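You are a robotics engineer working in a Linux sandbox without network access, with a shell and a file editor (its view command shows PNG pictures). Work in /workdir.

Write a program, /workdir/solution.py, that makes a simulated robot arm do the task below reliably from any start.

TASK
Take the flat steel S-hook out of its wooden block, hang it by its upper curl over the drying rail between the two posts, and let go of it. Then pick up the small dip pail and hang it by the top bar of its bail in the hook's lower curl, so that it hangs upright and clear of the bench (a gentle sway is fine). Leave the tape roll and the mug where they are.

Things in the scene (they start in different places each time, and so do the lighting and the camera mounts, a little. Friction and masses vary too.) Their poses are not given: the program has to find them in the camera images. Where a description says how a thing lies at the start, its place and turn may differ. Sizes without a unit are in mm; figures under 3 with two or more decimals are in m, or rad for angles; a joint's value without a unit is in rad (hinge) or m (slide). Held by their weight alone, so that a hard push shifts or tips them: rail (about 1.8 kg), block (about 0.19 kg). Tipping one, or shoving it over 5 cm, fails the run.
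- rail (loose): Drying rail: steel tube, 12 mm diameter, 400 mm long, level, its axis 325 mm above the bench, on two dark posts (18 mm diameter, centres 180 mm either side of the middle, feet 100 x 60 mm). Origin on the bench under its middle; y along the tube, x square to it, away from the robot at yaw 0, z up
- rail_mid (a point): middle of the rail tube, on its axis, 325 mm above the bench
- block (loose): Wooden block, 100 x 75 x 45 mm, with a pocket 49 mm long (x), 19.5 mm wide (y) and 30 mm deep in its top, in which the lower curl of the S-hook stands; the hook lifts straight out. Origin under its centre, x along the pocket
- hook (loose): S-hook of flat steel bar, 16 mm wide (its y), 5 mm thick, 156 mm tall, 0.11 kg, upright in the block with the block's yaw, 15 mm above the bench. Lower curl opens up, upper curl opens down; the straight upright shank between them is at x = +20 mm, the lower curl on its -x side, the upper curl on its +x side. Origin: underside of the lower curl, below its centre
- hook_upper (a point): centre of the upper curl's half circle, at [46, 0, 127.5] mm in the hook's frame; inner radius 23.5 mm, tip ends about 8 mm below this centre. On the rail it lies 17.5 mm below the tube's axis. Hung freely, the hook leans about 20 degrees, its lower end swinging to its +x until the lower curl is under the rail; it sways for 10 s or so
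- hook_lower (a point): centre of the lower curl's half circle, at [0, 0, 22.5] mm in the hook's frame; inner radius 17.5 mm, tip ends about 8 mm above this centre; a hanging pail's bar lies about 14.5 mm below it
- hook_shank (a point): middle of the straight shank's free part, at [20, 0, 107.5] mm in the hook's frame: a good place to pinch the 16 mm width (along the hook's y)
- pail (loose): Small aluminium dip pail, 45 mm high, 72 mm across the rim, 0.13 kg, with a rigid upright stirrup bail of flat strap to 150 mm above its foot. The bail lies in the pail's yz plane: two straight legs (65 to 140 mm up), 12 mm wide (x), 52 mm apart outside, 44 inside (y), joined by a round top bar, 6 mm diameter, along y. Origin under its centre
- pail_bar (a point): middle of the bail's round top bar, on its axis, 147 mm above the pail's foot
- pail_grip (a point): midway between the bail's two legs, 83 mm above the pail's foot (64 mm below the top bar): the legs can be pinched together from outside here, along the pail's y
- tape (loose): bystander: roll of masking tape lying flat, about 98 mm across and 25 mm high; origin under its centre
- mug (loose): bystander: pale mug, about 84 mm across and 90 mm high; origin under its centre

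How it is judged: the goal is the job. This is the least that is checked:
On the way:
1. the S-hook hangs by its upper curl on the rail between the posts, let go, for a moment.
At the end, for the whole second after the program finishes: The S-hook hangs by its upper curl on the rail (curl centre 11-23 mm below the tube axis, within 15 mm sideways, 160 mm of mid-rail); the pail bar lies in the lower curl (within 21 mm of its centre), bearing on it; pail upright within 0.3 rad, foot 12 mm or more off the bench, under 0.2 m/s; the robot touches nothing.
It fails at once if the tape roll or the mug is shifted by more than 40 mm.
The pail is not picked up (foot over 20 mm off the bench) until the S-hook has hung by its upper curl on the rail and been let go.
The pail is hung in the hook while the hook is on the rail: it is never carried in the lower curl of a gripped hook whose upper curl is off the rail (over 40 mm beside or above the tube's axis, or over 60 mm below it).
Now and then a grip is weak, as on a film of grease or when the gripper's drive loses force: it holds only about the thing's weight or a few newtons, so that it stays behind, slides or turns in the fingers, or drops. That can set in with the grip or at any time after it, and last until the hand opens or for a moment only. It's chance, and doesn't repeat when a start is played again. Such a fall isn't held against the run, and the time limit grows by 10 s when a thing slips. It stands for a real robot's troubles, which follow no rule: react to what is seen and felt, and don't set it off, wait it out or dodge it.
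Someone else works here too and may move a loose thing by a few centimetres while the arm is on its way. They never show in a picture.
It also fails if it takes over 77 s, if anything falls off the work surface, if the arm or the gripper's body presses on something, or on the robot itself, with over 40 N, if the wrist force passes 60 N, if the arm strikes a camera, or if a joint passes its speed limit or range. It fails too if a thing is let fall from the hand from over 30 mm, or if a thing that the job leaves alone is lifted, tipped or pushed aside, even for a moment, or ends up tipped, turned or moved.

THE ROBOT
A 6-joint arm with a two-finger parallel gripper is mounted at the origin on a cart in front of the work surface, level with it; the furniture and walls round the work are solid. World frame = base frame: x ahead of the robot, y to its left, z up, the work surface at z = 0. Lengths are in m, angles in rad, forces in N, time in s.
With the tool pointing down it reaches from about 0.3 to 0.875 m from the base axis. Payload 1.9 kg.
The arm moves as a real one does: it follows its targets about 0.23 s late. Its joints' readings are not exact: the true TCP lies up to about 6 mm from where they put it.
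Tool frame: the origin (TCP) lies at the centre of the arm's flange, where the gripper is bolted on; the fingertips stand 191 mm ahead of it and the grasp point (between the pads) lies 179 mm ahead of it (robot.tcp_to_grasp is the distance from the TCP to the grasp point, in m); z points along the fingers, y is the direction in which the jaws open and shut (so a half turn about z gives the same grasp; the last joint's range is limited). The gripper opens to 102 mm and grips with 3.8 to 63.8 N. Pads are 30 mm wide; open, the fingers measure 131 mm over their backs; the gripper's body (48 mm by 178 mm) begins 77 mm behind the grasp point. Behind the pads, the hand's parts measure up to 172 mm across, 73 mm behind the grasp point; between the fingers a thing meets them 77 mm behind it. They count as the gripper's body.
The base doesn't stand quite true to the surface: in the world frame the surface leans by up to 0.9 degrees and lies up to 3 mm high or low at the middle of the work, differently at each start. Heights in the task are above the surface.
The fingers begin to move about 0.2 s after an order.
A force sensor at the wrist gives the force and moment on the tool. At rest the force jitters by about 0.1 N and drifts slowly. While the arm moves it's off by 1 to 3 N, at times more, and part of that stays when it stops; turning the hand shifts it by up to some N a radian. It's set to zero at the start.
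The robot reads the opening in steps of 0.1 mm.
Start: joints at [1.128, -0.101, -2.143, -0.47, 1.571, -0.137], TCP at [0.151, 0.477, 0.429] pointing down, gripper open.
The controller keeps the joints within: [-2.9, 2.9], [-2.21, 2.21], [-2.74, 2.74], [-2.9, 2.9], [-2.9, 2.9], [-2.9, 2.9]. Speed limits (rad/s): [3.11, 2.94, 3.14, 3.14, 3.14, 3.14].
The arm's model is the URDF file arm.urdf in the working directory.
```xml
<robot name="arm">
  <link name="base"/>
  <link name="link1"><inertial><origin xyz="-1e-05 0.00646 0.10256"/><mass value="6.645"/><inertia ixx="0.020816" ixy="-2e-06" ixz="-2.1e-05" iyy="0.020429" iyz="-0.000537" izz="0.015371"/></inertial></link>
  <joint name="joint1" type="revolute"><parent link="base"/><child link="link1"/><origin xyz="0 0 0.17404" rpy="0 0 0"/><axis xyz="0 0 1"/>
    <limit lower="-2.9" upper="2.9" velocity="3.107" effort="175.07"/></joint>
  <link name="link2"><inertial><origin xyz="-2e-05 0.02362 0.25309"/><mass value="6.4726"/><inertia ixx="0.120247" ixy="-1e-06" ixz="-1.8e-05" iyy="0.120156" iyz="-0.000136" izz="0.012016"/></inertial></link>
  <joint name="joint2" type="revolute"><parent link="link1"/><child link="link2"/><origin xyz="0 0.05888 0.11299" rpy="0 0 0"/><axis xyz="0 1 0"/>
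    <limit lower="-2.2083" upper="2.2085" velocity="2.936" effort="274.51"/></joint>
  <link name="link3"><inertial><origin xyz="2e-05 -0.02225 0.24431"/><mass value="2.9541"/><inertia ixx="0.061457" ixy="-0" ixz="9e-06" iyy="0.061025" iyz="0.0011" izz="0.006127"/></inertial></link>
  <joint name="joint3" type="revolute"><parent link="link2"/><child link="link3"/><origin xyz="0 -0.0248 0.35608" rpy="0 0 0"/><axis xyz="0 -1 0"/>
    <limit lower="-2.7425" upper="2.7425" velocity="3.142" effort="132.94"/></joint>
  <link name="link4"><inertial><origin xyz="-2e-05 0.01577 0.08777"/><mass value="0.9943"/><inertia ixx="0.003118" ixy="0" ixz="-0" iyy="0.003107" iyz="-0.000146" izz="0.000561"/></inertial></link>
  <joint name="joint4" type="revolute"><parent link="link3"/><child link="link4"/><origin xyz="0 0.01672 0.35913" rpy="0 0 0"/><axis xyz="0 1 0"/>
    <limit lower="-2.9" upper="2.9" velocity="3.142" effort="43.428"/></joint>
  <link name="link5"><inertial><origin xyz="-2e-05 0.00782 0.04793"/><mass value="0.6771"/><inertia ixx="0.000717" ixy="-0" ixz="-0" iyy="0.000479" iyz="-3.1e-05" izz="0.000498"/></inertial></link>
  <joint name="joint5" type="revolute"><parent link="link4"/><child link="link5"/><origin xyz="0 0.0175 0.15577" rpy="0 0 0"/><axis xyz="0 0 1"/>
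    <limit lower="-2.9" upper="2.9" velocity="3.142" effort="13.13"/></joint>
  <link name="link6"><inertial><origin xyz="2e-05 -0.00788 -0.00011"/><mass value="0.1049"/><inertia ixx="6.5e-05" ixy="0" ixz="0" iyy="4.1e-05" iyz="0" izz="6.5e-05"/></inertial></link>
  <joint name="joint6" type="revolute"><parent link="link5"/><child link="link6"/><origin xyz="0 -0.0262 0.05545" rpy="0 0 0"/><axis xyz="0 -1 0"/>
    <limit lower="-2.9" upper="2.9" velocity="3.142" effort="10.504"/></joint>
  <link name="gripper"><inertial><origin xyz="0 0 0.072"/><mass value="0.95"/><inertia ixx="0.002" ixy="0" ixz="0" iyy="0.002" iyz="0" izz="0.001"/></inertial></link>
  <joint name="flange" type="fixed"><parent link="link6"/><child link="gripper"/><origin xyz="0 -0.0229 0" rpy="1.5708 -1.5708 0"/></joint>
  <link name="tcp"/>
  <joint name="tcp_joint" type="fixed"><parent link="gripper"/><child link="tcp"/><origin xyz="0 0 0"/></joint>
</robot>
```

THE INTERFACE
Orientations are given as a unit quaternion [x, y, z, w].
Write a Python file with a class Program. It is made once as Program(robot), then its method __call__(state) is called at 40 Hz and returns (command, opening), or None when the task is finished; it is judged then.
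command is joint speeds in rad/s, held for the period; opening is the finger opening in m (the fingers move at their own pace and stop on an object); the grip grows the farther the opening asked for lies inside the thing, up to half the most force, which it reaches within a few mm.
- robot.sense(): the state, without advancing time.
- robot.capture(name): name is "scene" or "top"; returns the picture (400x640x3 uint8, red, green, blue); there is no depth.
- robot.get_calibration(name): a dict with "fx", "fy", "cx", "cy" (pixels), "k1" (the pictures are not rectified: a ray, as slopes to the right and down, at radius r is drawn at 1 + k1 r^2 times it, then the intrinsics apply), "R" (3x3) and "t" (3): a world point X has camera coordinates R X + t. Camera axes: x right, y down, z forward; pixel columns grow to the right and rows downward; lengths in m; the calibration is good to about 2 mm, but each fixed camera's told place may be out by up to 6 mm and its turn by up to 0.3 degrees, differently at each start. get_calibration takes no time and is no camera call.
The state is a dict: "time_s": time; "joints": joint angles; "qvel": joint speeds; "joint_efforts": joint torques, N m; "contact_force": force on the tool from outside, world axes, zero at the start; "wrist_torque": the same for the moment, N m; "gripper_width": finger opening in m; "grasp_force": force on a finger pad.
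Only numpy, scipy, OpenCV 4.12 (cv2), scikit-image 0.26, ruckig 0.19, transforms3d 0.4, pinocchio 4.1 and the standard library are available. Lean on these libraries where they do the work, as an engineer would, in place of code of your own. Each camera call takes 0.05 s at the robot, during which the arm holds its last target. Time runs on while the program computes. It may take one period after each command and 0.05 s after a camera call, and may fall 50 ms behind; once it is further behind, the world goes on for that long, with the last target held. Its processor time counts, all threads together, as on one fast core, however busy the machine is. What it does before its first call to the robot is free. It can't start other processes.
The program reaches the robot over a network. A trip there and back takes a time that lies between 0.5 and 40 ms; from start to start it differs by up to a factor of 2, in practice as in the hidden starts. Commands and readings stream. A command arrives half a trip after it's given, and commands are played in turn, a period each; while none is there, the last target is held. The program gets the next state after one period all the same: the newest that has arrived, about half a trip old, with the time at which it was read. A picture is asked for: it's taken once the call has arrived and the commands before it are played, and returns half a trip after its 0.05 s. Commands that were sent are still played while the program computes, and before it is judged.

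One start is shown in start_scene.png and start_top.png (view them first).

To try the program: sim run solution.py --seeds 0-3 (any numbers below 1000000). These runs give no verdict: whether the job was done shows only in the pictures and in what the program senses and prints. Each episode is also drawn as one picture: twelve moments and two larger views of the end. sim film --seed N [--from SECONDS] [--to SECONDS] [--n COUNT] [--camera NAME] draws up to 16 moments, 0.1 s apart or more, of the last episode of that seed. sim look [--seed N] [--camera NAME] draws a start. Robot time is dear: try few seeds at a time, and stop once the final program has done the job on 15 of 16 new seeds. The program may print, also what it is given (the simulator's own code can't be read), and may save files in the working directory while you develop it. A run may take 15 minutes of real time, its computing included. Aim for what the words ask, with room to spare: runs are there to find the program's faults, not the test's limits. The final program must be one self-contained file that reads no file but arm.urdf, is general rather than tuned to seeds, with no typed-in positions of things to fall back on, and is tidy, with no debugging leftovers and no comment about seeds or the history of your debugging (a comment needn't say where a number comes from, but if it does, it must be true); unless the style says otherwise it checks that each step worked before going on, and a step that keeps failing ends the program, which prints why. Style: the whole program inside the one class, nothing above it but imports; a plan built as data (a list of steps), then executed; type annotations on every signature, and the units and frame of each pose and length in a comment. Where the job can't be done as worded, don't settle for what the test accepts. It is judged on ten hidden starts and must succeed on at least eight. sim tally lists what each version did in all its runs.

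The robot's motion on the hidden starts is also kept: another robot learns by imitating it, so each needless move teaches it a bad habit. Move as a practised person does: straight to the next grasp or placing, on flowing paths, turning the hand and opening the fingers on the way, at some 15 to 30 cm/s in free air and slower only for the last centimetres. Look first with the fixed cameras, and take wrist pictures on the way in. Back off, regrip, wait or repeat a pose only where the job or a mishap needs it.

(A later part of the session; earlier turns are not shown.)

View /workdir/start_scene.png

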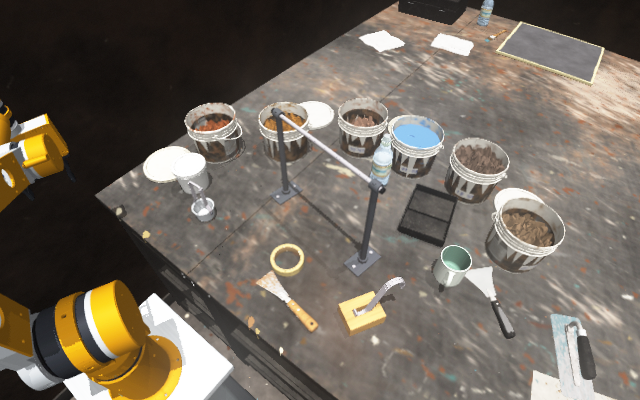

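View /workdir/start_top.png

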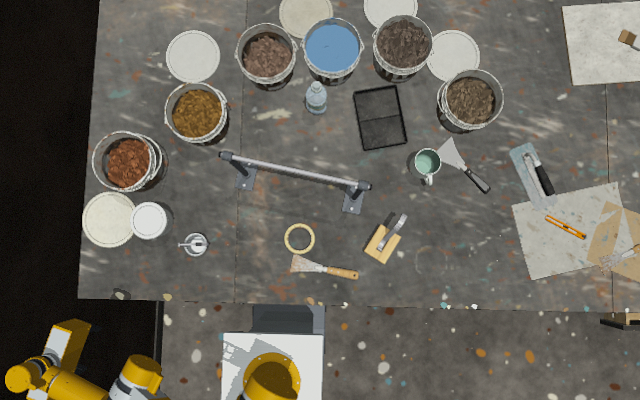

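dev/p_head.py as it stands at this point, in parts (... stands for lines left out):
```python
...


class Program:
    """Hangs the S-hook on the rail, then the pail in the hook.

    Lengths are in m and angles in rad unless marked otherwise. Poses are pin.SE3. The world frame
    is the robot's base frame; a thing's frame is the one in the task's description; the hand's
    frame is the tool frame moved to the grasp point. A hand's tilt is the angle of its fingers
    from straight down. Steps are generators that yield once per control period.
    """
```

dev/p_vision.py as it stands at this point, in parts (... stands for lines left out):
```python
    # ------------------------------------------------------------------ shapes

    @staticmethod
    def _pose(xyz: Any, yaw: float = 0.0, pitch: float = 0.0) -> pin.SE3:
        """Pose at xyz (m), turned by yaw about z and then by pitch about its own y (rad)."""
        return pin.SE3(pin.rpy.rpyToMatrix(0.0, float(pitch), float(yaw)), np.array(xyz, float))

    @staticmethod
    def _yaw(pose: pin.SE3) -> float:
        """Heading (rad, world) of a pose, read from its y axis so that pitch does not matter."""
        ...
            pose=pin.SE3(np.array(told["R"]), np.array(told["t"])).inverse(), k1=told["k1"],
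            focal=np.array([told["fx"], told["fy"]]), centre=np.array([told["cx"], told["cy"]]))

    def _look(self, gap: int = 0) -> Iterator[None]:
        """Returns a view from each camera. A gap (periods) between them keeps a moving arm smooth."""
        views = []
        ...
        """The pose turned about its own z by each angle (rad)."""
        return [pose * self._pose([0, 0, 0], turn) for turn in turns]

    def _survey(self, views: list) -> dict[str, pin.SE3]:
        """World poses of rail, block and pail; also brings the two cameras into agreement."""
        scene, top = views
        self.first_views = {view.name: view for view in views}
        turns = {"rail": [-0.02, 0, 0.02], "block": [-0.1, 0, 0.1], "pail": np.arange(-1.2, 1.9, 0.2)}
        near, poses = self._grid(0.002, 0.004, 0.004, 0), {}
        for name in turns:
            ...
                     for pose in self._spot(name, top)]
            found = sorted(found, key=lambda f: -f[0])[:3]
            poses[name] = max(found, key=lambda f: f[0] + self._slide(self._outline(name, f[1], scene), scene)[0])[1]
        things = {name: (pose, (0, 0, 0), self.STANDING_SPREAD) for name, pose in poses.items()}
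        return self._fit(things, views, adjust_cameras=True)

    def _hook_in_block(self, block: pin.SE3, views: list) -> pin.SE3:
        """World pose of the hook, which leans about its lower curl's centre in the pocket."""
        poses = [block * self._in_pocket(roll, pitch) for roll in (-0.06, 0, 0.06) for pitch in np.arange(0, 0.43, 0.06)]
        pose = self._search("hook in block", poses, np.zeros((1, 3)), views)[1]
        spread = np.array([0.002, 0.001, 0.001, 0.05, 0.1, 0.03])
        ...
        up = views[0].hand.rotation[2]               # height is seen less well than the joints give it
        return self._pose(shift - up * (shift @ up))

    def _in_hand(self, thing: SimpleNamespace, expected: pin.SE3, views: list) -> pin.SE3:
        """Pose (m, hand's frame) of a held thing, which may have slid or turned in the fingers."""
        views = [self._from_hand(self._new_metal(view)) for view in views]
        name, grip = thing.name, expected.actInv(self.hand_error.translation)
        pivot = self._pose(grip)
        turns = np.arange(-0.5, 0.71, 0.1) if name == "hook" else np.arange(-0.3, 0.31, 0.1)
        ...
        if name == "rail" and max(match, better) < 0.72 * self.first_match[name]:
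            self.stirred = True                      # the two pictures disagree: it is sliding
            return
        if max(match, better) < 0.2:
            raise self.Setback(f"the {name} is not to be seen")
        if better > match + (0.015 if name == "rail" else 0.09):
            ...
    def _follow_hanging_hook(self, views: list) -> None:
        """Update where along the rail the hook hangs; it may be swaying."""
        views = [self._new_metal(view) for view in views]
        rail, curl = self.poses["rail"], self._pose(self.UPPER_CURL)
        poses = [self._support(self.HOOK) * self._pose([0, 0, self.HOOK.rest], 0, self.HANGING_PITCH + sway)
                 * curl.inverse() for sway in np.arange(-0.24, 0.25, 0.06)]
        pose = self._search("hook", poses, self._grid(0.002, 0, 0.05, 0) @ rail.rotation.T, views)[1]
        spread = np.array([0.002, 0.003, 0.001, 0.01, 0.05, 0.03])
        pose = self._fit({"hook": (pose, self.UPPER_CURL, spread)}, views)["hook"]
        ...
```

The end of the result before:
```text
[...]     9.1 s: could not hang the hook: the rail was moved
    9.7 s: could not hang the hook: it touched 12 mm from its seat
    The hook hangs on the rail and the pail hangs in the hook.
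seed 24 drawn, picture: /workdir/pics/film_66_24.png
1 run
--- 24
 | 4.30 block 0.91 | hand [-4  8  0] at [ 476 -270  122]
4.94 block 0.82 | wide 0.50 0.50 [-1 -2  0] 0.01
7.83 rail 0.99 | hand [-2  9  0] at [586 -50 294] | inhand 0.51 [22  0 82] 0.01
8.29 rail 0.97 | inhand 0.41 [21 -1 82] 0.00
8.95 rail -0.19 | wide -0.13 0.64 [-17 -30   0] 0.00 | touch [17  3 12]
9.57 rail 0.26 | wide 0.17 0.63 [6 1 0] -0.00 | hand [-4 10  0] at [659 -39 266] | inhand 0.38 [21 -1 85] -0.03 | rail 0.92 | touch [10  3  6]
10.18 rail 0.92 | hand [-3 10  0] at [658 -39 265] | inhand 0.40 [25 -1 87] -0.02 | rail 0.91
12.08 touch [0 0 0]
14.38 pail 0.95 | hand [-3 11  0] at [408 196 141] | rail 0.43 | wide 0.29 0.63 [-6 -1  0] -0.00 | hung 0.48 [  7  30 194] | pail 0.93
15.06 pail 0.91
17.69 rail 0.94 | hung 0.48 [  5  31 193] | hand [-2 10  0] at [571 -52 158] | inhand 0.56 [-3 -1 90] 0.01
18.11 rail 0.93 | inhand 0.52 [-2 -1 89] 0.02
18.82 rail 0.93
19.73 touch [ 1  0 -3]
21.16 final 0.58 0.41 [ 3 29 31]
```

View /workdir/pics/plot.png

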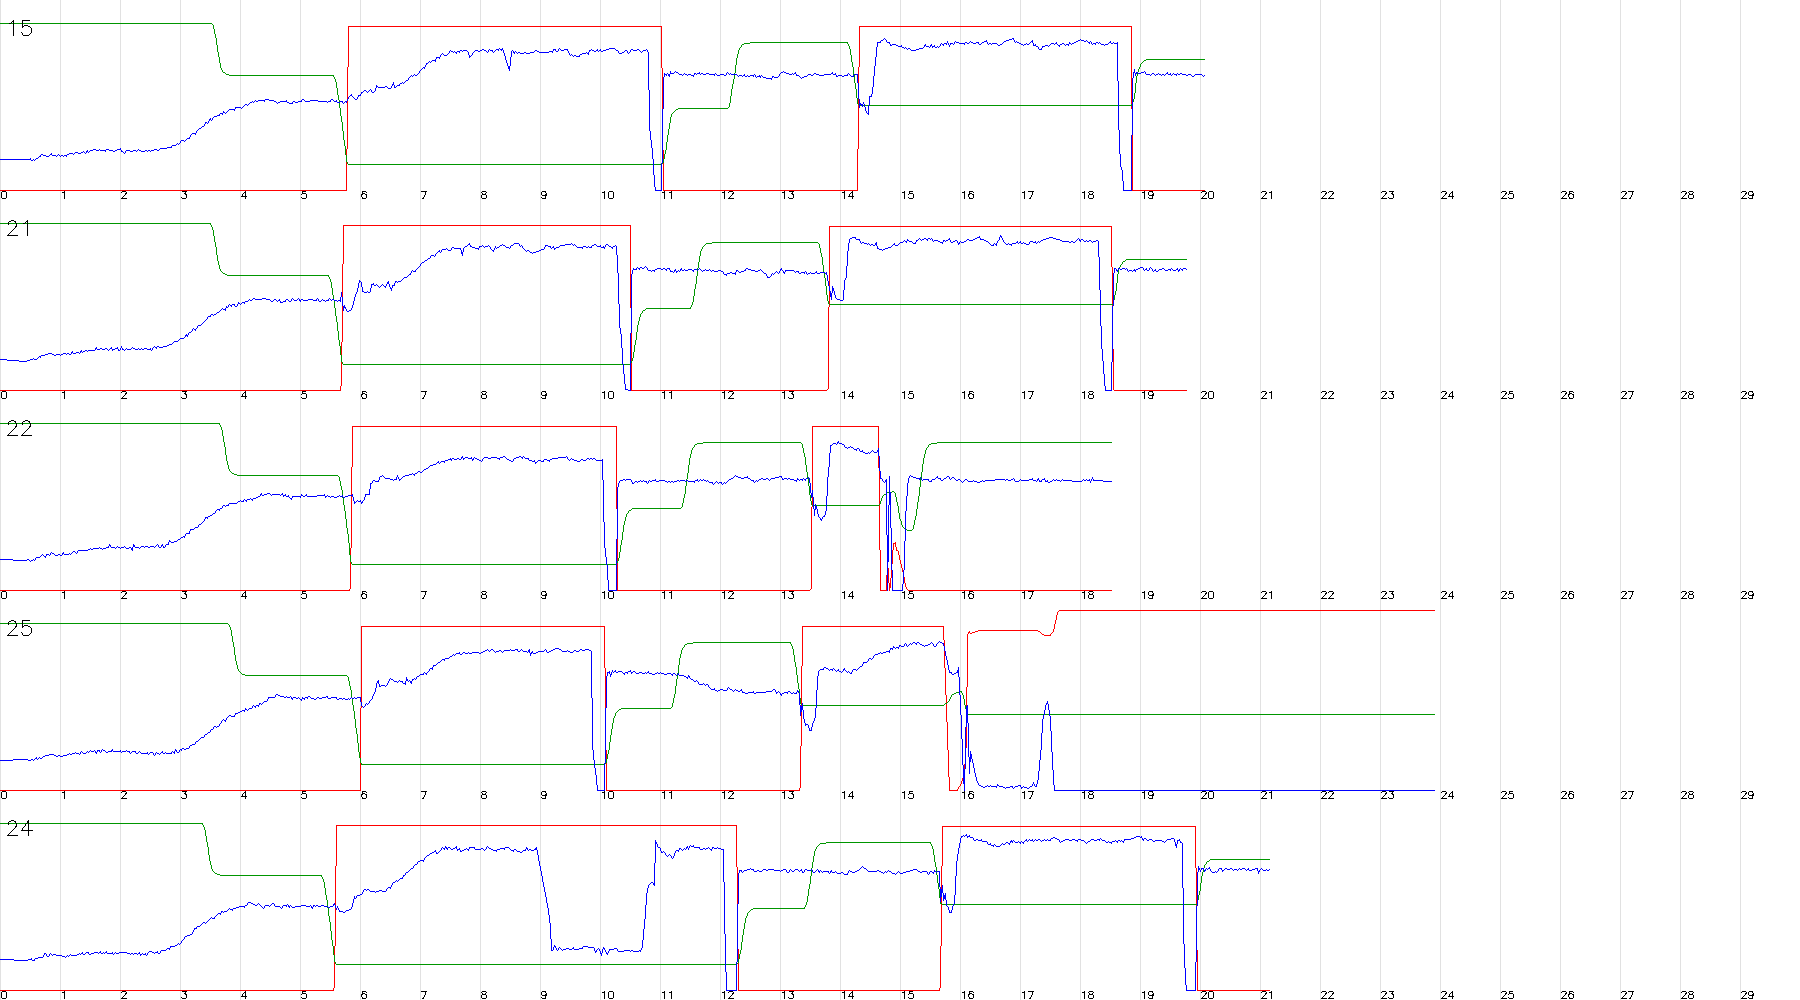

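```bash
cd /workdir; cat > dev/p_head.py <<'E'
from collections import deque
from collections.abc import Callable, Generator, Iterator
from types import SimpleNamespace
from typing import Any

import cv2
import numpy as np
import pinocchio as pin
from scipy.interpolate import BPoly


class Program:
    """Hangs the S-hook on the rail, then the pail in the hook.

    Lengths are in m and angles in rad unless marked otherwise. Poses are pin.SE3. The world frame
    is the robot's base frame; a thing's frame is the one in the task's description; the hand's
    frame is the tool frame moved to the grasp point. The hand's tilt is the angle of its fingers
    from straight down. Steps are generators that yield once per control period.
    """

E
python - <<'E'
s=open('/workdir/dev/p_top.py').read()
motion=s[s.index("    # ------------------------------------------------------------------ motion"):]
top='''    class Setback(Exception):
        """A step did not work; the message says why."""

    DT = 0.025                                       # s, control period
    TRIES = 4                                        # failures of one step that end the program
    PICTURE_AGE = 0.06                               # s, age of a picture when the call returns
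    FREE_SPEED, NEAR_SPEED = 0.28, 0.13              # m/s, in free air and close to a thing
    FINE_SPEED, TOUCH_SPEED = 0.07, 0.018            # m/s, last centimetres and feeling for contact
    TURN_SPEED, SWING_SPEED = 0.9, 1.4               # rad/s, of the hand and of any joint
    FIRM_GRIP = 22.0                                 # N on a pad; less counts as a weak grip
    HARD_PUSH = 25.0                                 # N at the wrist; more stops the step
    UNLOADED = 0.14                                  # N m at the wrist, from 0.8 N up at the pads

    TUBE = np.array([0.0, 0.0, 0.325])               # m, rail's frame: middle of the tube
    LOWER_CURL = np.array([0.0, 0.0, 0.0225])        # m, hook's frame: centre of the lower curl
    UPPER_CURL = np.array([0.046, 0.0, 0.1275])      # m, hook's frame: centre of the upper curl
    POCKET_PITCH = 0.35                              # rad about the hook's y, resting in the pocket

    # Standard deviations of three shifts (m) and three turns (rad), each in its own frame.
    CAMERA_SPREAD = np.array([0.0035] * 3 + [0.003] * 3)
    STANDING_SPREAD = np.array([0.01, 0.01, 0.002, 0.007, 0.007, 0.2])

    # How each thing is handled.
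    #   grip, catch          m, thing's frame: where the pads go, and the point by which it hangs
    #   width, gape, slack   m between the pads: gripping it, approaching it, letting go of it
    #   descent, pitch       rad: slope of the approach, and how it hangs (about its y)
    #   lift, retreat        m: straight up after gripping, and back along the fingers after letting go
    #   rest                 m, world z: its catch over the centre of what it hangs on
    #   over                 m, world z: how far above its seat it passes the curl's tip
    HOOK = SimpleNamespace(name="hook", grip=np.array([0.021, 0.0, 0.080]), catch=UPPER_CURL,
                           width=0.016, gape=0.07, slack=0.05, descent=0.6, pitch=-0.41,
                           lift=0.055, retreat=0.035, rest=-0.0175, over=0.034)
    PAIL = SimpleNamespace(name="pail", grip=np.array([0.0, 0.0, 0.089]), catch=np.array([0.0, 0.0, 0.147]),
                           width=0.052, gape=0.09, slack=0.08, descent=1.1, pitch=0.0,
                           lift=0.045, retreat=0.11, rest=-0.0145, over=0.035)

    def __init__(self, robot: Any) -> None:
        cv2.setNumThreads(1)
        self.robot = robot
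        self.model = pin.buildModelFromUrdf("arm.urdf")
        self.data = self.model.createData()
        self.shapes = self._make_shapes()
        self.cameras = {name: self._camera(name) for name in ("scene", "top")}

        self.first_views: dict[str, SimpleNamespace] = {}
        self.first_match: dict[str, float] = {}
        self.poses: dict[str, pin.SE3] = {}          # m, world: the standing things as last seen
        self.hook_place = 0.0                        # m along the rail's y: where the hook hangs
        self.stirred = False                         # whether the latest look found something moved
        self.hand_error = pin.SE3.Identity()         # m: the seen hand, in the frame the joints give it
        self.held = pin.SE3.Identity()               # m: the gripped thing, in that same frame
        self.goal = pin.SE3.Identity()               # m, world: where the hand is making for

        self.state = robot.sense()
        self.target = np.array(self.state["joints"])             # rad, as commanded so far
        self.path: deque[np.ndarray] = deque()                   # rad, one entry per period to come
        self.window = np.hanning(20)[1:-1] / np.hanning(20).sum()
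        self.recent = deque([self.target] * len(self.window), len(self.window))
        self.opening = float(self.state["gripper_width"])        # m
        self.moments: deque[float] = deque(maxlen=20)            # N m about the hand's y, newest last
        self.weak_time = 0.0                                     # s that the grip has felt weak

        # Name, action, the thing it concerns, and the step to go back to if it fails empty-handed.
        self.plan = [
            ("find the things", self._find_things, (), "find the things"),
            ("take the hook", self._take, (self.HOOK,), "take the hook"),
            ("hang the hook", self._hang, (self.HOOK,), "take the hook"),
            ("take the pail", self._take, (self.PAIL,), "take the pail"),
            ("hang the pail", self._hang, (self.PAIL,), "take the pail"),
            ("confirm the pail hangs", self._confirm, (self.PAIL,), "take the pail"),
        ]
        self.retrying = False
        self.run = self._execute()

    def __call__(self, state: dict) -> tuple[np.ndarray, float] | None:
        """Advance the plan, and follow its path through a smoothing window."""
        self.state = state
        self.moments.append(self._hand(state["joints"]).rotation[:, 1] @ state["wrist_torque"])
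        self.weak_time = self.weak_time + self.DT if state["grasp_force"] < self.FIRM_GRIP else 0.0
        if next(self.run, True):
            return None
        self.recent.append(self.path.popleft() if self.path else self.recent[-1])
        speeds = np.clip((self.window @ np.array(self.recent) - self.target) / self.DT, -2.5, 2.5)
        self.target = self.target + speeds * self.DT
        return speeds, self.opening

    # ------------------------------------------------------------------ the plan's steps

    def _execute(self) -> Iterator[None]:
        """Run the plan; a step that fails is tried again, from an earlier step if need be."""
        names = [step[0] for step in self.plan]
        index, failures = 0, dict.fromkeys(names, 0)
        while index < len(self.plan):
            name, action, arguments, earlier = self.plan[index]
            try:
                for _ in action(*arguments):
                    yield
                    if np.linalg.norm(self.state["contact_force"]) > self.HARD_PUSH:
                        raise self.Setback("the hand pushes too hard on something")
                index, self.retrying = index + 1, False
            except self.Setback as setback:
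                print(f"{self.state['time_s']:.1f} s: could not {name}: {setback}")
                self._brake(take_back_lag=True)
                yield from self._wait(0.3)
                failures[name] += 1
                if failures[name] >= self.TRIES:
                    print(f"Giving up: '{name}' failed {self.TRIES} times.")
                    return
                index, self.retrying = index if self._holding() else names.index(earlier), True
        print("The hook hangs on the rail and the pail hangs in the hook.")

    def _find_things(self) -> Iterator[None]:
        """Locate everything before moving, while the arm hides nothing."""
        views = yield from self._look()
        self.first_views = {view.name: view for view in views}
        self.poses = self._survey(views)
        for name, pose in self.poses.items():
            self.first_match[name] = self._match(name, pose, views)
            if self.first_match[name] < 0.28:
                raise self.Setback(f"the {name} is not to be seen")
        self.poses["hook"] = self._hook_in_block(views)

    def _take(self, thing: SimpleNamespace) -> Iterator[None]:
        """Go to the thing, look again on the way in, grip it and start to lift it."""
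        def way_in(distance: float) -> pin.SE3:
            """World pose on the line of approach, this far (m) short of the grasp."""
            slope = self._pose([0, 0, 0], self._yaw(self.goal), thing.descent)
            return self._pose(-distance * slope.rotation[:, 0]) * self.goal

        def last_legs() -> None:
            self._route(way_in(0.025), self.NEAR_SPEED)
            self._route(self.goal, self.FINE_SPEED)

        def come_again() -> None:
            here = self._path_end().translation
            out = max(0.0, 0.06 - np.linalg.norm(here - self.goal.translation))
            self._route(way_in(0.06), self.NEAR_SPEED, here + way_in(out).translation - self.goal.translation)
            last_legs()

        if self.retrying:
            yield from self._find_again(thing)
        self.goal = self._grasp(thing)
        if self.target[4] > 0:
            self._swing(way_in(0.08))
        else:
            behind = self._path_end().act(np.array([0, 0, -0.03]))
            self._route(way_in(0.07), self.FREE_SPEED, behind, way_in(0.14).translation)
        last_legs()
        yield from self._until(lambda: len(self.path) * self.DT < 1.4, 8.0)
        self.opening = thing.gape
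        yield from self._home_in(thing, (0.085, 0.014), self._watch_grasp, come_again)
        for _ in range(self.TRIES):
            if (yield from self._grip(thing)):
                return
            print(f"{self.state['time_s']:.1f} s: the grip on the {thing.name} feels weak; gripping again")
            yield from self._let_go(thing)
        raise self.Setback("the grip stays weak")

    def _grip(self, thing: SimpleNamespace) -> Generator[None, None, bool]:
        """Close on the thing and start the lift. Returns False, with it set down, if the grip is weak."""
        yield from self._until(lambda: self._distance(self.goal) < 0.003, 1.5, "the hand did not arrive")
        self.opening = thing.width - 0.016
        yield from self._until(lambda: self.weak_time == 0, 0.9)
        if abs(self.state["gripper_width"] - thing.width) > 0.004:
            self.opening = thing.gape
            raise self.Setback(f"the fingers closed to {self.state['gripper_width'] * 1000:.0f} mm")
        if self.weak_time > 0:
            return False
        self.held = self.goal.actInv(self.poses[thing.name])
        self._route(self._pose([0, 0, thing.lift]) * self.goal, self.NEAR_SPEED)
        yield from self._until(lambda: len(self.path) <= 1, 1.0)
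        if self.weak_time < 0.17:
            return True
        self._brake(take_back_lag=True)
        self._route(self.goal, self.FINE_SPEED)
        yield from self._finish()
        return False

    def _let_go(self, thing: SimpleNamespace) -> Iterator[None]:
        """Open the fingers and see that they part."""
        self.opening = thing.slack
        yield from self._until(lambda: self.state["gripper_width"] > thing.width + 0.002, 1.0,
                               "the fingers did not open")

    def _hang(self, thing: SimpleNamespace) -> Iterator[None]:
        """Carry the thing over its support, lower it until its weight is taken, and let go."""
        def offset(ahead: float, aside: float, above: float) -> pin.SE3:
            """World pose this far (m, along the rail's axes) from the seat."""
            return self._pose(self.poses["rail"].rotation @ [ahead, aside, above]) * self.goal

        def path_end_offset() -> np.ndarray:
            return self.poses["rail"].rotation.T @ (self._path_end().translation - self.goal.translation)

        def last_legs() -> None:
            self._route(offset(0, 0, 0.008), self.FINE_SPEED, offset(-0.002, 0, thing.over).translation)
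            self._route(offset(0, 0, -0.012), self.TOUCH_SPEED)

        def rise_and_back(back: float) -> None:
            ahead, aside, above = path_end_offset()
            self._route(offset(ahead - back, aside, max(above, thing.over)), self.NEAR_SPEED,
                        offset(min(ahead, 0), aside, max(above, thing.over)).translation)

        def come_again() -> None:
            ahead, aside, _ = path_end_offset()
            rise_and_back(max(0.0, ahead + (0.055 if abs(aside) > 0.008 else 0.002)))
            ahead = path_end_offset()[0]
            if abs(aside) > 0.008:
                self._route(offset(max(ahead, -0.055), 0, thing.over), self.NEAR_SPEED)
            self._route(offset(max(ahead, -0.03), 0, thing.over), self.NEAR_SPEED)
            last_legs()

        def carry(gates: tuple) -> Iterator[None]:
            yield from self._home_in(thing, gates, self._watch_hang, come_again)
            yield from self._until(lambda: not self.path, 6.0)
            yield from self._wait(0.6)
            raise self.Setback("nothing took its weight")

        self.goal = self._seat(thing)
        if self.retrying:
            rise_and_back(0.09 if path_end_offset()[2] < 0 else 0.012)
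            yield from self._finish()
            self.goal = yield from self._watch_hang(thing, True, False)
            come_again()
        else:
            rise = max(0.04, 0.55 * (thing.over - path_end_offset()[2]))
            self._route(offset(-0.085, 0, thing.over), self.FREE_SPEED, self._path_end().translation + [0, 0, rise],
                        offset(-0.135, 0, thing.over).translation)
            self._route(offset(-0.03, 0, thing.over), self.NEAR_SPEED)
            last_legs()

        for _ in carry((0.02,) if self.retrying else (0.125, 0.065, 0.02)):
            yield
            if not self._holding():
                raise self.Setback(f"the {thing.name} slipped out of the fingers")
            loaded = np.mean(list(self.moments)[:10])
            if self._unloaded(loaded) and (thing is self.PAIL or self._distance(self.goal) < 0.06):
                break
        self._brake(take_back_lag=True)
        self._note("touch", self._hand(self.state["joints"]).translation - self.goal.translation)
        if thing is self.PAIL and self._distance(self.goal) > 0.03:
            yield from self._wait(0.7)
            if self._unloaded(loaded):
                yield from self._let_go(thing)
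                raise self.Setback("the pail slid down onto the bench")
        if self.stirred or self._distance(self.goal) > 0.011:
            raise self.Setback(f"it touched {self._distance(self.goal) * 1000:.0f} mm from its seat")
        yield from self._let_go(thing)
        self._route(self._path_end() * self._pose([0, 0, -thing.retreat]), 0.2)

    def _confirm(self, thing: SimpleNamespace) -> Iterator[None]:
        """With the hand clear, see that the pail hangs in the hook and does not stand below it."""
        yield from self._finish()
        views = [self._new_metal(view) for view in (yield from self._look())]
        poses = [self._hanging(thing, sway, twist)
                 for sway in np.arange(-0.15, 0.16, 0.05) for twist in (-0.15, 0, 0.15)]
        shifts = self._grid(0.003, 0.009, 0.012, 0)
        hanging = self._search(thing.name, poses, shifts, views)[0]
        standing = self._search(thing.name, poses, shifts - [0, 0, poses[0].translation[2]], views)[0]
        self._note("final", hanging, standing)
        if hanging < max(standing - 0.04, 0.15):
            raise self.Setback("the pail is not to be seen in the hook")

    def _find_again(self, thing: SimpleNamespace) -> Iterator[None]:
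        """After a mishap: open the hand, draw it clear and look for the thing anew."""
        self.opening = thing.gape
        yield from self._until(lambda: self.state["gripper_width"] > thing.gape - 0.015, 1.5,
                               "the fingers did not open")
        here = self._path_end()
        back = np.clip(np.hypot(*here.translation[:2]) - 0.43, 0.0, 0.08)
        rise = max(0.0, 0.17 - here.translation[2])
        self._route(self._pose([0, 0, rise]) * here * self._pose([0, 0, -back]), 0.2)
        yield from self._finish()
        views = yield from self._look()
        if thing is self.HOOK:
            self._follow("block", views)
            self.poses["hook"] = self._hook_in_block(views)
            if self._match("hook in block", self.poses["hook"], views) < 0.33:
                raise self.Setback("the hook is not in its block")
        else:
            pose = self._candidates("pail", views[1], views)[0][1]
            pose = self._fit({"pail": (pose, (0, 0, 0), self.STANDING_SPREAD)}, views)["pail"]
            self._note("again", self._match("pail", pose, views), pose.translation, self._yaw(pose))
            if self._match("pail", pose, views) < 0.65 * self.first_match["pail"]:
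                raise self.Setback("the pail is not to be seen standing upright")
            self.poses["pail"] = pose

    # ------------------------------------------------------------------ goals, looking and feeling

    def _grasp(self, thing: SimpleNamespace) -> pin.SE3:
        """World pose (m) to send the hand to for gripping the thing where it was last seen."""
        pose = self.poses[thing.name]
        point = pose.act(thing.grip)
        reach = np.hypot(*point[:2])
        if thing is self.HOOK:                       # flatter when far, which keeps the elbow bent
            tilt = np.interp(reach, [0.6, 0.72], [0.92, 1.05])
        else:                                        # level keeps it in view; steeper clears the base
            tilt = np.interp(reach, [0.4, 0.445, 0.465], [0.84, 1.08, 1.5])
        return self._pose(point, self._yaw(pose), np.pi - tilt) * self.hand_error.inverse()

    def _hanging(self, thing: SimpleNamespace, sway: float = 0.0, twist: float = 0.0) -> pin.SE3:
        """World pose (m) of the thing hanging in its place, swayed and twisted (rad) about its catch."""
        height = self.HOOK.rest
        if thing is self.PAIL:
            height += thing.rest - np.linalg.norm(self.UPPER_CURL - self.LOWER_CURL)
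        catch = self._pose(self.TUBE + [0, self.hook_place, height], twist, thing.pitch + sway)
        return self.poses["rail"] * catch * self._pose(-thing.catch)

    def _seat(self, thing: SimpleNamespace) -> pin.SE3:
        """World pose (m) to send the hand to so that the held thing is just as it will hang."""
        return self._hanging(thing) * self.held.inverse()

    def _watch_grasp(self, thing: SimpleNamespace, first: bool, last: bool) -> Generator[None, None, pin.SE3]:
        """Look at the thing and, the first time, at the hand and the hung hook. Returns the grasp."""
        views = yield from self._look(0 if last else 3)
        if thing is self.HOOK:
            in_block = self.poses["block"].actInv(self.poses["hook"])
            self._follow("block", views)
            self.poses["hook"] = self.poses["block"] * in_block
        else:
            self._follow("pail", views)
        if first:
            yield
            self.hand_error = self._hand_error(views)
        if first and thing is self.PAIL:
            yield
            self._follow("rail", views)
            yield
            self._follow_hanging_hook(views)
        return self._grasp(thing)

    def _watch_hang(self, thing: SimpleNamespace, first: bool, last: bool) -> Generator[None, None, pin.SE3]:
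        """Look at the support and, but for the last time, at the held thing. Returns the seat."""
        views = yield from self._look(0 if last else 3)
        place = self._hanging(self.HOOK).act(self.UPPER_CURL)
        self._follow("rail", views)
        self.hook_place = float(np.clip(self.poses["rail"].actInv(place)[1], -0.08, 0.08))
        if thing is self.PAIL and (first or self.stirred):
            yield
            self._follow_hanging_hook(views)
        if first:
            yield
            error = self._hand_error(views)
            self.held, self.hand_error = error * self.hand_error.actInv(self.held), error
        if not last:
            yield
            self.held = self._in_hand(thing, views)
        return self._seat(thing)

    def _home_in(self, thing: SimpleNamespace, gates: tuple, watch: Callable,
                 come_again: Callable[[], None]) -> Iterator[None]:
        """Follow the path, and look each time the hand comes within a gate (m) of the goal.

        A small change of the goal is blended into the path; after a large one the hand lines up
        afresh. A thing seen to have moved may be moving still, so it gets another look.
        """
        gate = 0
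        for count in range(len(gates) + 2 * self.TRIES):
            self.stirred, last = False, gate == len(gates) - 1
            yield from self._until(lambda: self._distance(self.goal) < gates[gate], 8.0, "the hand did not arrive")
            old, self.goal = self.goal, (yield from watch(thing, count == 0 and not last, last))
            change = np.linalg.norm(self.goal.translation - old.translation)
            if change > (0.008 if last else 0.018):
                self._brake()
                come_again()
                yield from self._wait(0.3)
            elif change > 0.002:
                self._amend(old, self.goal)
            else:
                self.goal = old
            if not self.stirred:
                gate += 1
            if gate == len(gates):
                return
        raise self.Setback("things keep moving")

    def _holding(self) -> bool:
        """Whether the fingers were told to close and something keeps them apart."""
        return self.opening < 0.04 and self.state["gripper_width"] > self.opening + 0.01

    def _unloaded(self, loaded: float) -> bool:
        """Whether the wrist's moment lies so far below this one (N m) that the weight must be off it."""
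        return loaded - (self.moments[-1] + self.moments[-2]) / 2 > self.UNLOADED

    def _note(self, *a): pass

'''
a=motion.index("    def _holding(");b=motion.index("    @staticmethod\n    def _bezier")
motion=motion[:a]+motion[b:]
motion=motion.replace('''    def _finish(''','''    def _wait(self, duration: float) -> Iterator[None]:
        """Let the path run for this long (s)."""
        yield from self._until(lambda: False, duration)

    def _finish(''')
motion=motion.replace("World pose of the hand","World pose (m) of the hand").replace("a world pose at this speed","a world pose (m) at this speed").replace("to a world pose in joint","to a world pose (m) in joint").replace("at this world pose.","at this world pose (m).").replace("(world poses)","(world poses, m)")
motion=motion.replace('''Both things must be held with the fingers near level. With the wrist as it starts, that
        would fold the forearm down against the base; turned over, it stays above the hand.''','''The pail must be held with the fingers well tilted. With the wrist as it starts, that would
        fold the forearm down against the base; turned over, the forearm stays above the hand.''')
open('/workdir/dev/p_top.py','w').write(top+motion)

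s=open('/workdir/dev/p_vision.py').read()
s=s.replace("def _look(self, gap: int = 0) -> Iterator[None]:","def _look(self, gap: int = 0) -> Generator[None, None, list[SimpleNamespace]]:")
s=s.replace("        self.first_views = {view.name: view for view in views}\n","")
a=s.index("    def _survey(");b=s.index("        things = {name: (pose, (0, 0, 0)")
s=s[:a]+'''    def _candidates(self, name: str, top: SimpleNamespace, views: list) -> list[tuple[float, pin.SE3]]:
        """Matches and world poses (m) of the three likeliest places of a standing thing, best first."""
        turns = {"rail": [-0.02, 0, 0.02], "block": [-0.1, 0, 0.1], "pail": np.arange(-1.3, 1.8, 0.2)}[name]
        shifts = self._grid(0.002, 0.004, 0.004, 0)
        found = [self._search(name, self._turned(pose, turns), shifts, views) for pose in self._spot(name, top)]
        return sorted(found, key=lambda entry: -entry[0])[:3]

    def _survey(self, views: list) -> dict[str, pin.SE3]:
        """World poses (m) of rail, block and pail; also brings the two cameras into agreement."""
        scene, top = views
        poses = {}
        for name in ("rail", "block", "pail"):
            found = self._candidates(name, top, [top])
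            scores = [match + self._slide(self._outline(name, pose, scene), scene)[0] for match, pose in found]
            poses[name] = found[int(np.argmax(scores))][1]
'''+s[b:]
s=s.replace("def _hook_in_block(self, block: pin.SE3, views","def _hook_in_block(self, views").replace("        poses = [block * self._in_pocket(roll, pitch) for roll in (-0.06, 0, 0.06) for pitch in np.arange(0, 0.43, 0.06)]","        poses = [self.poses[\"block\"] * self._in_pocket(roll, pitch)\n                 for roll in (-0.06, 0, 0.06) for pitch in np.arange(0, 0.43, 0.06)]")
s=s.replace("thing: SimpleNamespace, expected: pin.SE3, views","thing: SimpleNamespace, views").replace("        name, grip = thing.name, expected.actInv(self.hand_error.translation)","        name, expected = thing.name, self.held\n        grip = expected.actInv(self.hand_error.translation)")
s=s.replace("        if max(match, better) < 0.2:","        if max(match, better) < 0.5 * self.first_match[name]:")
a=s.index("        rail, curl = self.poses");b=s.index('        pose = self._search("hook", poses, self._grid(0.002, 0, 0.05')
s=s[:a]+'''        rail = self.poses["rail"]
        poses = [self._hanging(self.HOOK, sway) for sway in np.arange(-0.24, 0.25, 0.06)]
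'''+s[b:]
open('/workdir/dev/p_vision.py','w').write(s)
E
sh dev/mk.sh
cat > dev/f_drop.py <<'E'
_L=Program
class Program(_L):
    t0=None
    def __call__(s,st):
        out=super().__call__(st)
        if s.t0 is None and s.opening>.03 and s._holding() and st['grasp_force']>20: s.t0=st['time_s']
        if out and s.t0 and DT0<st['time_s']-s.t0<DT0+DUR: return out[0],.0535
        return out
E
(cat dev/v1l.py; echo SL=.022; cat dev/f_slide.py) > dev/t1.py;  (cat dev/v1l.py; echo 'DT0=.9;DUR=.25'; cat dev/f_drop.py) > dev/t3.py;  (cat dev/v1l.py; echo 'DT0=2.0;DUR=.25'; cat dev/f_drop.py) > dev/t4.py
for a in "t1 15" "t3 22" "t4 25" "v1l 24" "v1l 16"; do set -- $a; dev/run.sh dev/$1.py $2; python dev/notes.py $2 | grep -v ^cpu | cut -c1-200; done; python dev/multi.py 15 22 25 24 16
```

View /workdir/pics/plot.png

```text
seed 15: ran (20.92 s, 0.33 s of it while the program computed)
  peaks : {'wrist_N': 7.71, 'joint_speed': 0.44}
    The hook hangs on the rail and the pail hangs in the hook.
seed 15 drawn, picture: /workdir/pics/film_67_15.png
1 run
--- 15
 | 4.40 block 0.84 | wide 0.56 0.56 [ 0 -1  0] 0.01 | hand [1 3 0] at [ 482 -303  143]
5.01 block 0.76 | wide 0.47 0.49 [ 2 -3  0] 0.04
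7.76 rail 0.99 | hand [1 1 0] at [613 -79 288] | inhand 0.57 [ 21   0 103] 0.02
8.31 rail 1.00 | inhand 0.56 [ 22  -2 104] 0.04
9.22 rail 0.94
9.96 touch [0 0 1]
12.24 pail 0.92 | hand [2 5 0] at [474 203 172] | rail 0.97 | hung 0.55 [  2   1 193]
12.80 pail 0.96
15.38 rail 0.97 | hung 0.55 [  3   1 193] | hand [1 4 0] at [611 -53 160] | inhand 0.52 [ -2  -1 118] 0.01
15.96 rail 0.97 | inhand 0.42 [ -5   0 119] 0.03
17.02 rail 0.95
18.01 touch [ 0  0 -4]
19.43 final 0.51 0.34
seed 22: ran (23.15 s, 0.33 s of it while the program computed)
  peaks : {'wrist_N': 6.71, 'joint_speed': 0.45}
    15.3 s: could not hang the pail: it touched 237 mm from its seat
    The hook hangs on the rail and the pail hangs in the hook.
seed 22 drawn, picture: /workdir/pics/film_68_22.png
1 run
--- 22
 | 4.51 block 0.86 | wide 0.52 0.58 [ 0 -3  0] 0.04 | hand [-1  5  0] at [ 504 -320  127]
5.17 block 0.71 | wide 0.45 0.51 [ 2 -4  0] 0.04
7.92 rail 0.99 | hand [-1  6  0] at [595 -65 285] | inhand 0.56 [21 -2 80] 0.01
8.50 rail 0.98 | inhand 0.50 [21 -2 82] 0.01
9.17 rail 0.98
9.96 touch [ 0  0 -1]
12.18 pail 0.84 | wide 0.40 0.41 [0 1 0] 0.01 | hand [0 7 0] at [433 169 144] | rail 0.97 | hung 0.57 [  3  -1 193]
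12.77 pail 0.92
14.58 touch [-191  135   39]
16.30 rail 0.96 | hung 0.57 [  4  -1 193] | hand [-1  8  0] at [492  90 160] | inhand 0.39 [ -1   0 133] -0.03
19.49 rail 0.97
20.23 touch [0 0 0]
21.66 final 0.52 0.42
seed 25: ran (24.59 s, 0.32 s of it while the program computed)
  peaks : {'wrist_N': 7.76, 'joint_speed': 0.45}
    6.9 s: the grip on the hook feels weak; gripping again
    17.9 s: could not hang the pail: it touched 68 mm from its seat
    The hook hangs on the rail and the pail hangs in the hook.
seed 25 drawn, picture: /workdir/pics/film_69_25.png
1 run
--- 25
 | 4.58 block 0.97 | hand [-1  0  0] at [ 388 -343  131]
5.28 block 0.71 | wide 0.46 0.48 [2 0 0] 0.01
9.36 rail 1.01 | hand [-2  1  0] at [ 488 -166  283] | inhand 0.60 [21  0 79] -0.00
9.95 rail 0.97 | inhand 0.62 [21  0 79] 0.01
10.58 rail 0.94
11.38 touch [0 0 0]
13.63 pail 0.95 | hand [-2  3  0] at [453 160 143] | rail 0.96 | hung 0.59 [  1  -2 193]
14.19 pail 0.93
16.84 rail 0.96 | hung 0.59 [  1  -1 193] | hand [0 1 0] at [ 498 -130  158] | inhand 0.54 [-2  0 92] 0.01 | touch [-59   1  33]
18.89 rail 0.97 | hung 0.59 [  1  -1 193] | hand [-1  1  0] at [ 518 -150  160] | inhand 0.54 [ -3   1 139] -0.01
20.70 rail 0.95
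21.69 touch [ 0  0 -4]
23.12 final 0.58 0.38
seed 24: ran (22.25 s, 0.58 s of it while the program computed)
  peaks : {'wrist_N': 9.89, 'joint_speed': 0.44}; upsets: ['rail was moved 35 mm at 8.8 s']
    9.1 s: could not hang the hook: it touched 20 mm from its seat
    The hook hangs on the rail and the pail hangs in the hook.
seed 24 drawn, picture: /workdir/pics/film_70_24.png
1 run
--- 24
 | 4.28 block 0.91 | hand [-4  9  0] at [ 476 -270  122]
4.92 block 0.82 | wide 0.50 0.50 [-1 -2  0] 0.01
7.67 rail 0.99 | hand [-2  9  0] at [570 -63 293] | inhand 0.53 [22 -1 84] -0.00
8.22 rail 0.96 | inhand 0.46 [22 -2 84] 0.00
8.93 rail -0.18 | wide -0.12 0.64 [-17 -30   0] 0.00 | touch [17  3 11]
10.23 rail 0.94 | hand [-3 10  0] at [647 -42 293] | inhand 0.33 [22 -1 84] -0.01
11.17 rail 0.94
11.91 touch [1 0 0]
14.17 pail 0.95 | hand [-3 11  0] at [408 197 141] | rail 0.95 | hung 0.49 [  1  31 193]
14.73 pail 0.92
17.27 rail 0.93 | hung 0.48 [  1  31 193] | hand [-2 10  0] at [552 -45 159] | inhand 0.55 [-2 -2 89] 0.01
17.82 rail 0.93 | inhand 0.54 [-1 -1 87] 0.01
18.53 rail 0.94
19.32 touch [1 0 0]
20.75 final 0.61 0.42
seed 16: ran (23.12 s, 0.33 s of it while the program computed)
  peaks : {'wrist_N': 10.54, 'joint_speed': 0.45}; upsets: ['rail was moved 20 mm at 9.3 s']
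    9.6 s: could not hang the hook: it touched 25 mm from its seat
    The hook hangs on the rail and the pail hangs in the hook.
seed 16 drawn, picture: /workdir/pics/film_71_16.png
1 run
--- 16
 | 4.58 block 0.88 | hand [2 2 0] at [ 400 -321  134]
5.35 block 0.62 | wide 0.42 0.46 [ 3 -5  0] 0.07
8.26 rail 1.00 | hand [3 4 0] at [586 -72 286] | inhand 0.58 [24 -2 84] 0.04
8.72 rail 0.98 | inhand 0.56 [23 -3 85] 0.03
9.44 rail -0.08 | wide -0.05 0.53 [20 -3  0] -0.00 | touch [-20   1  15]
10.70 rail 0.91 | hand [2 5 0] at [665 -69 294] | inhand 0.47 [20 -4 86] -0.09
11.81 rail 0.87 | wide 0.53 0.53 [0 0 0] 0.00
12.82 touch [ 0  0 -4]
15.06 pail 0.94 | hand [2 6 0] at [459 158 141] | rail 0.89 | hung 0.53 [  2  -1 192]
15.62 pail 0.92
18.12 rail 0.89 | hung 0.53 [  7  -1 192] | hand [2 4 0] at [610 -57 159] | inhand 0.51 [-2  0 91] 0.02
18.62 rail 0.88 | wide 0.54 0.54 [0 0 0] -0.00 | inhand 0.48 [-2 -1 91] 0.01
19.30 rail 0.90
20.19 touch [ 1  0 -2]
21.64 final 0.51 0.35
```

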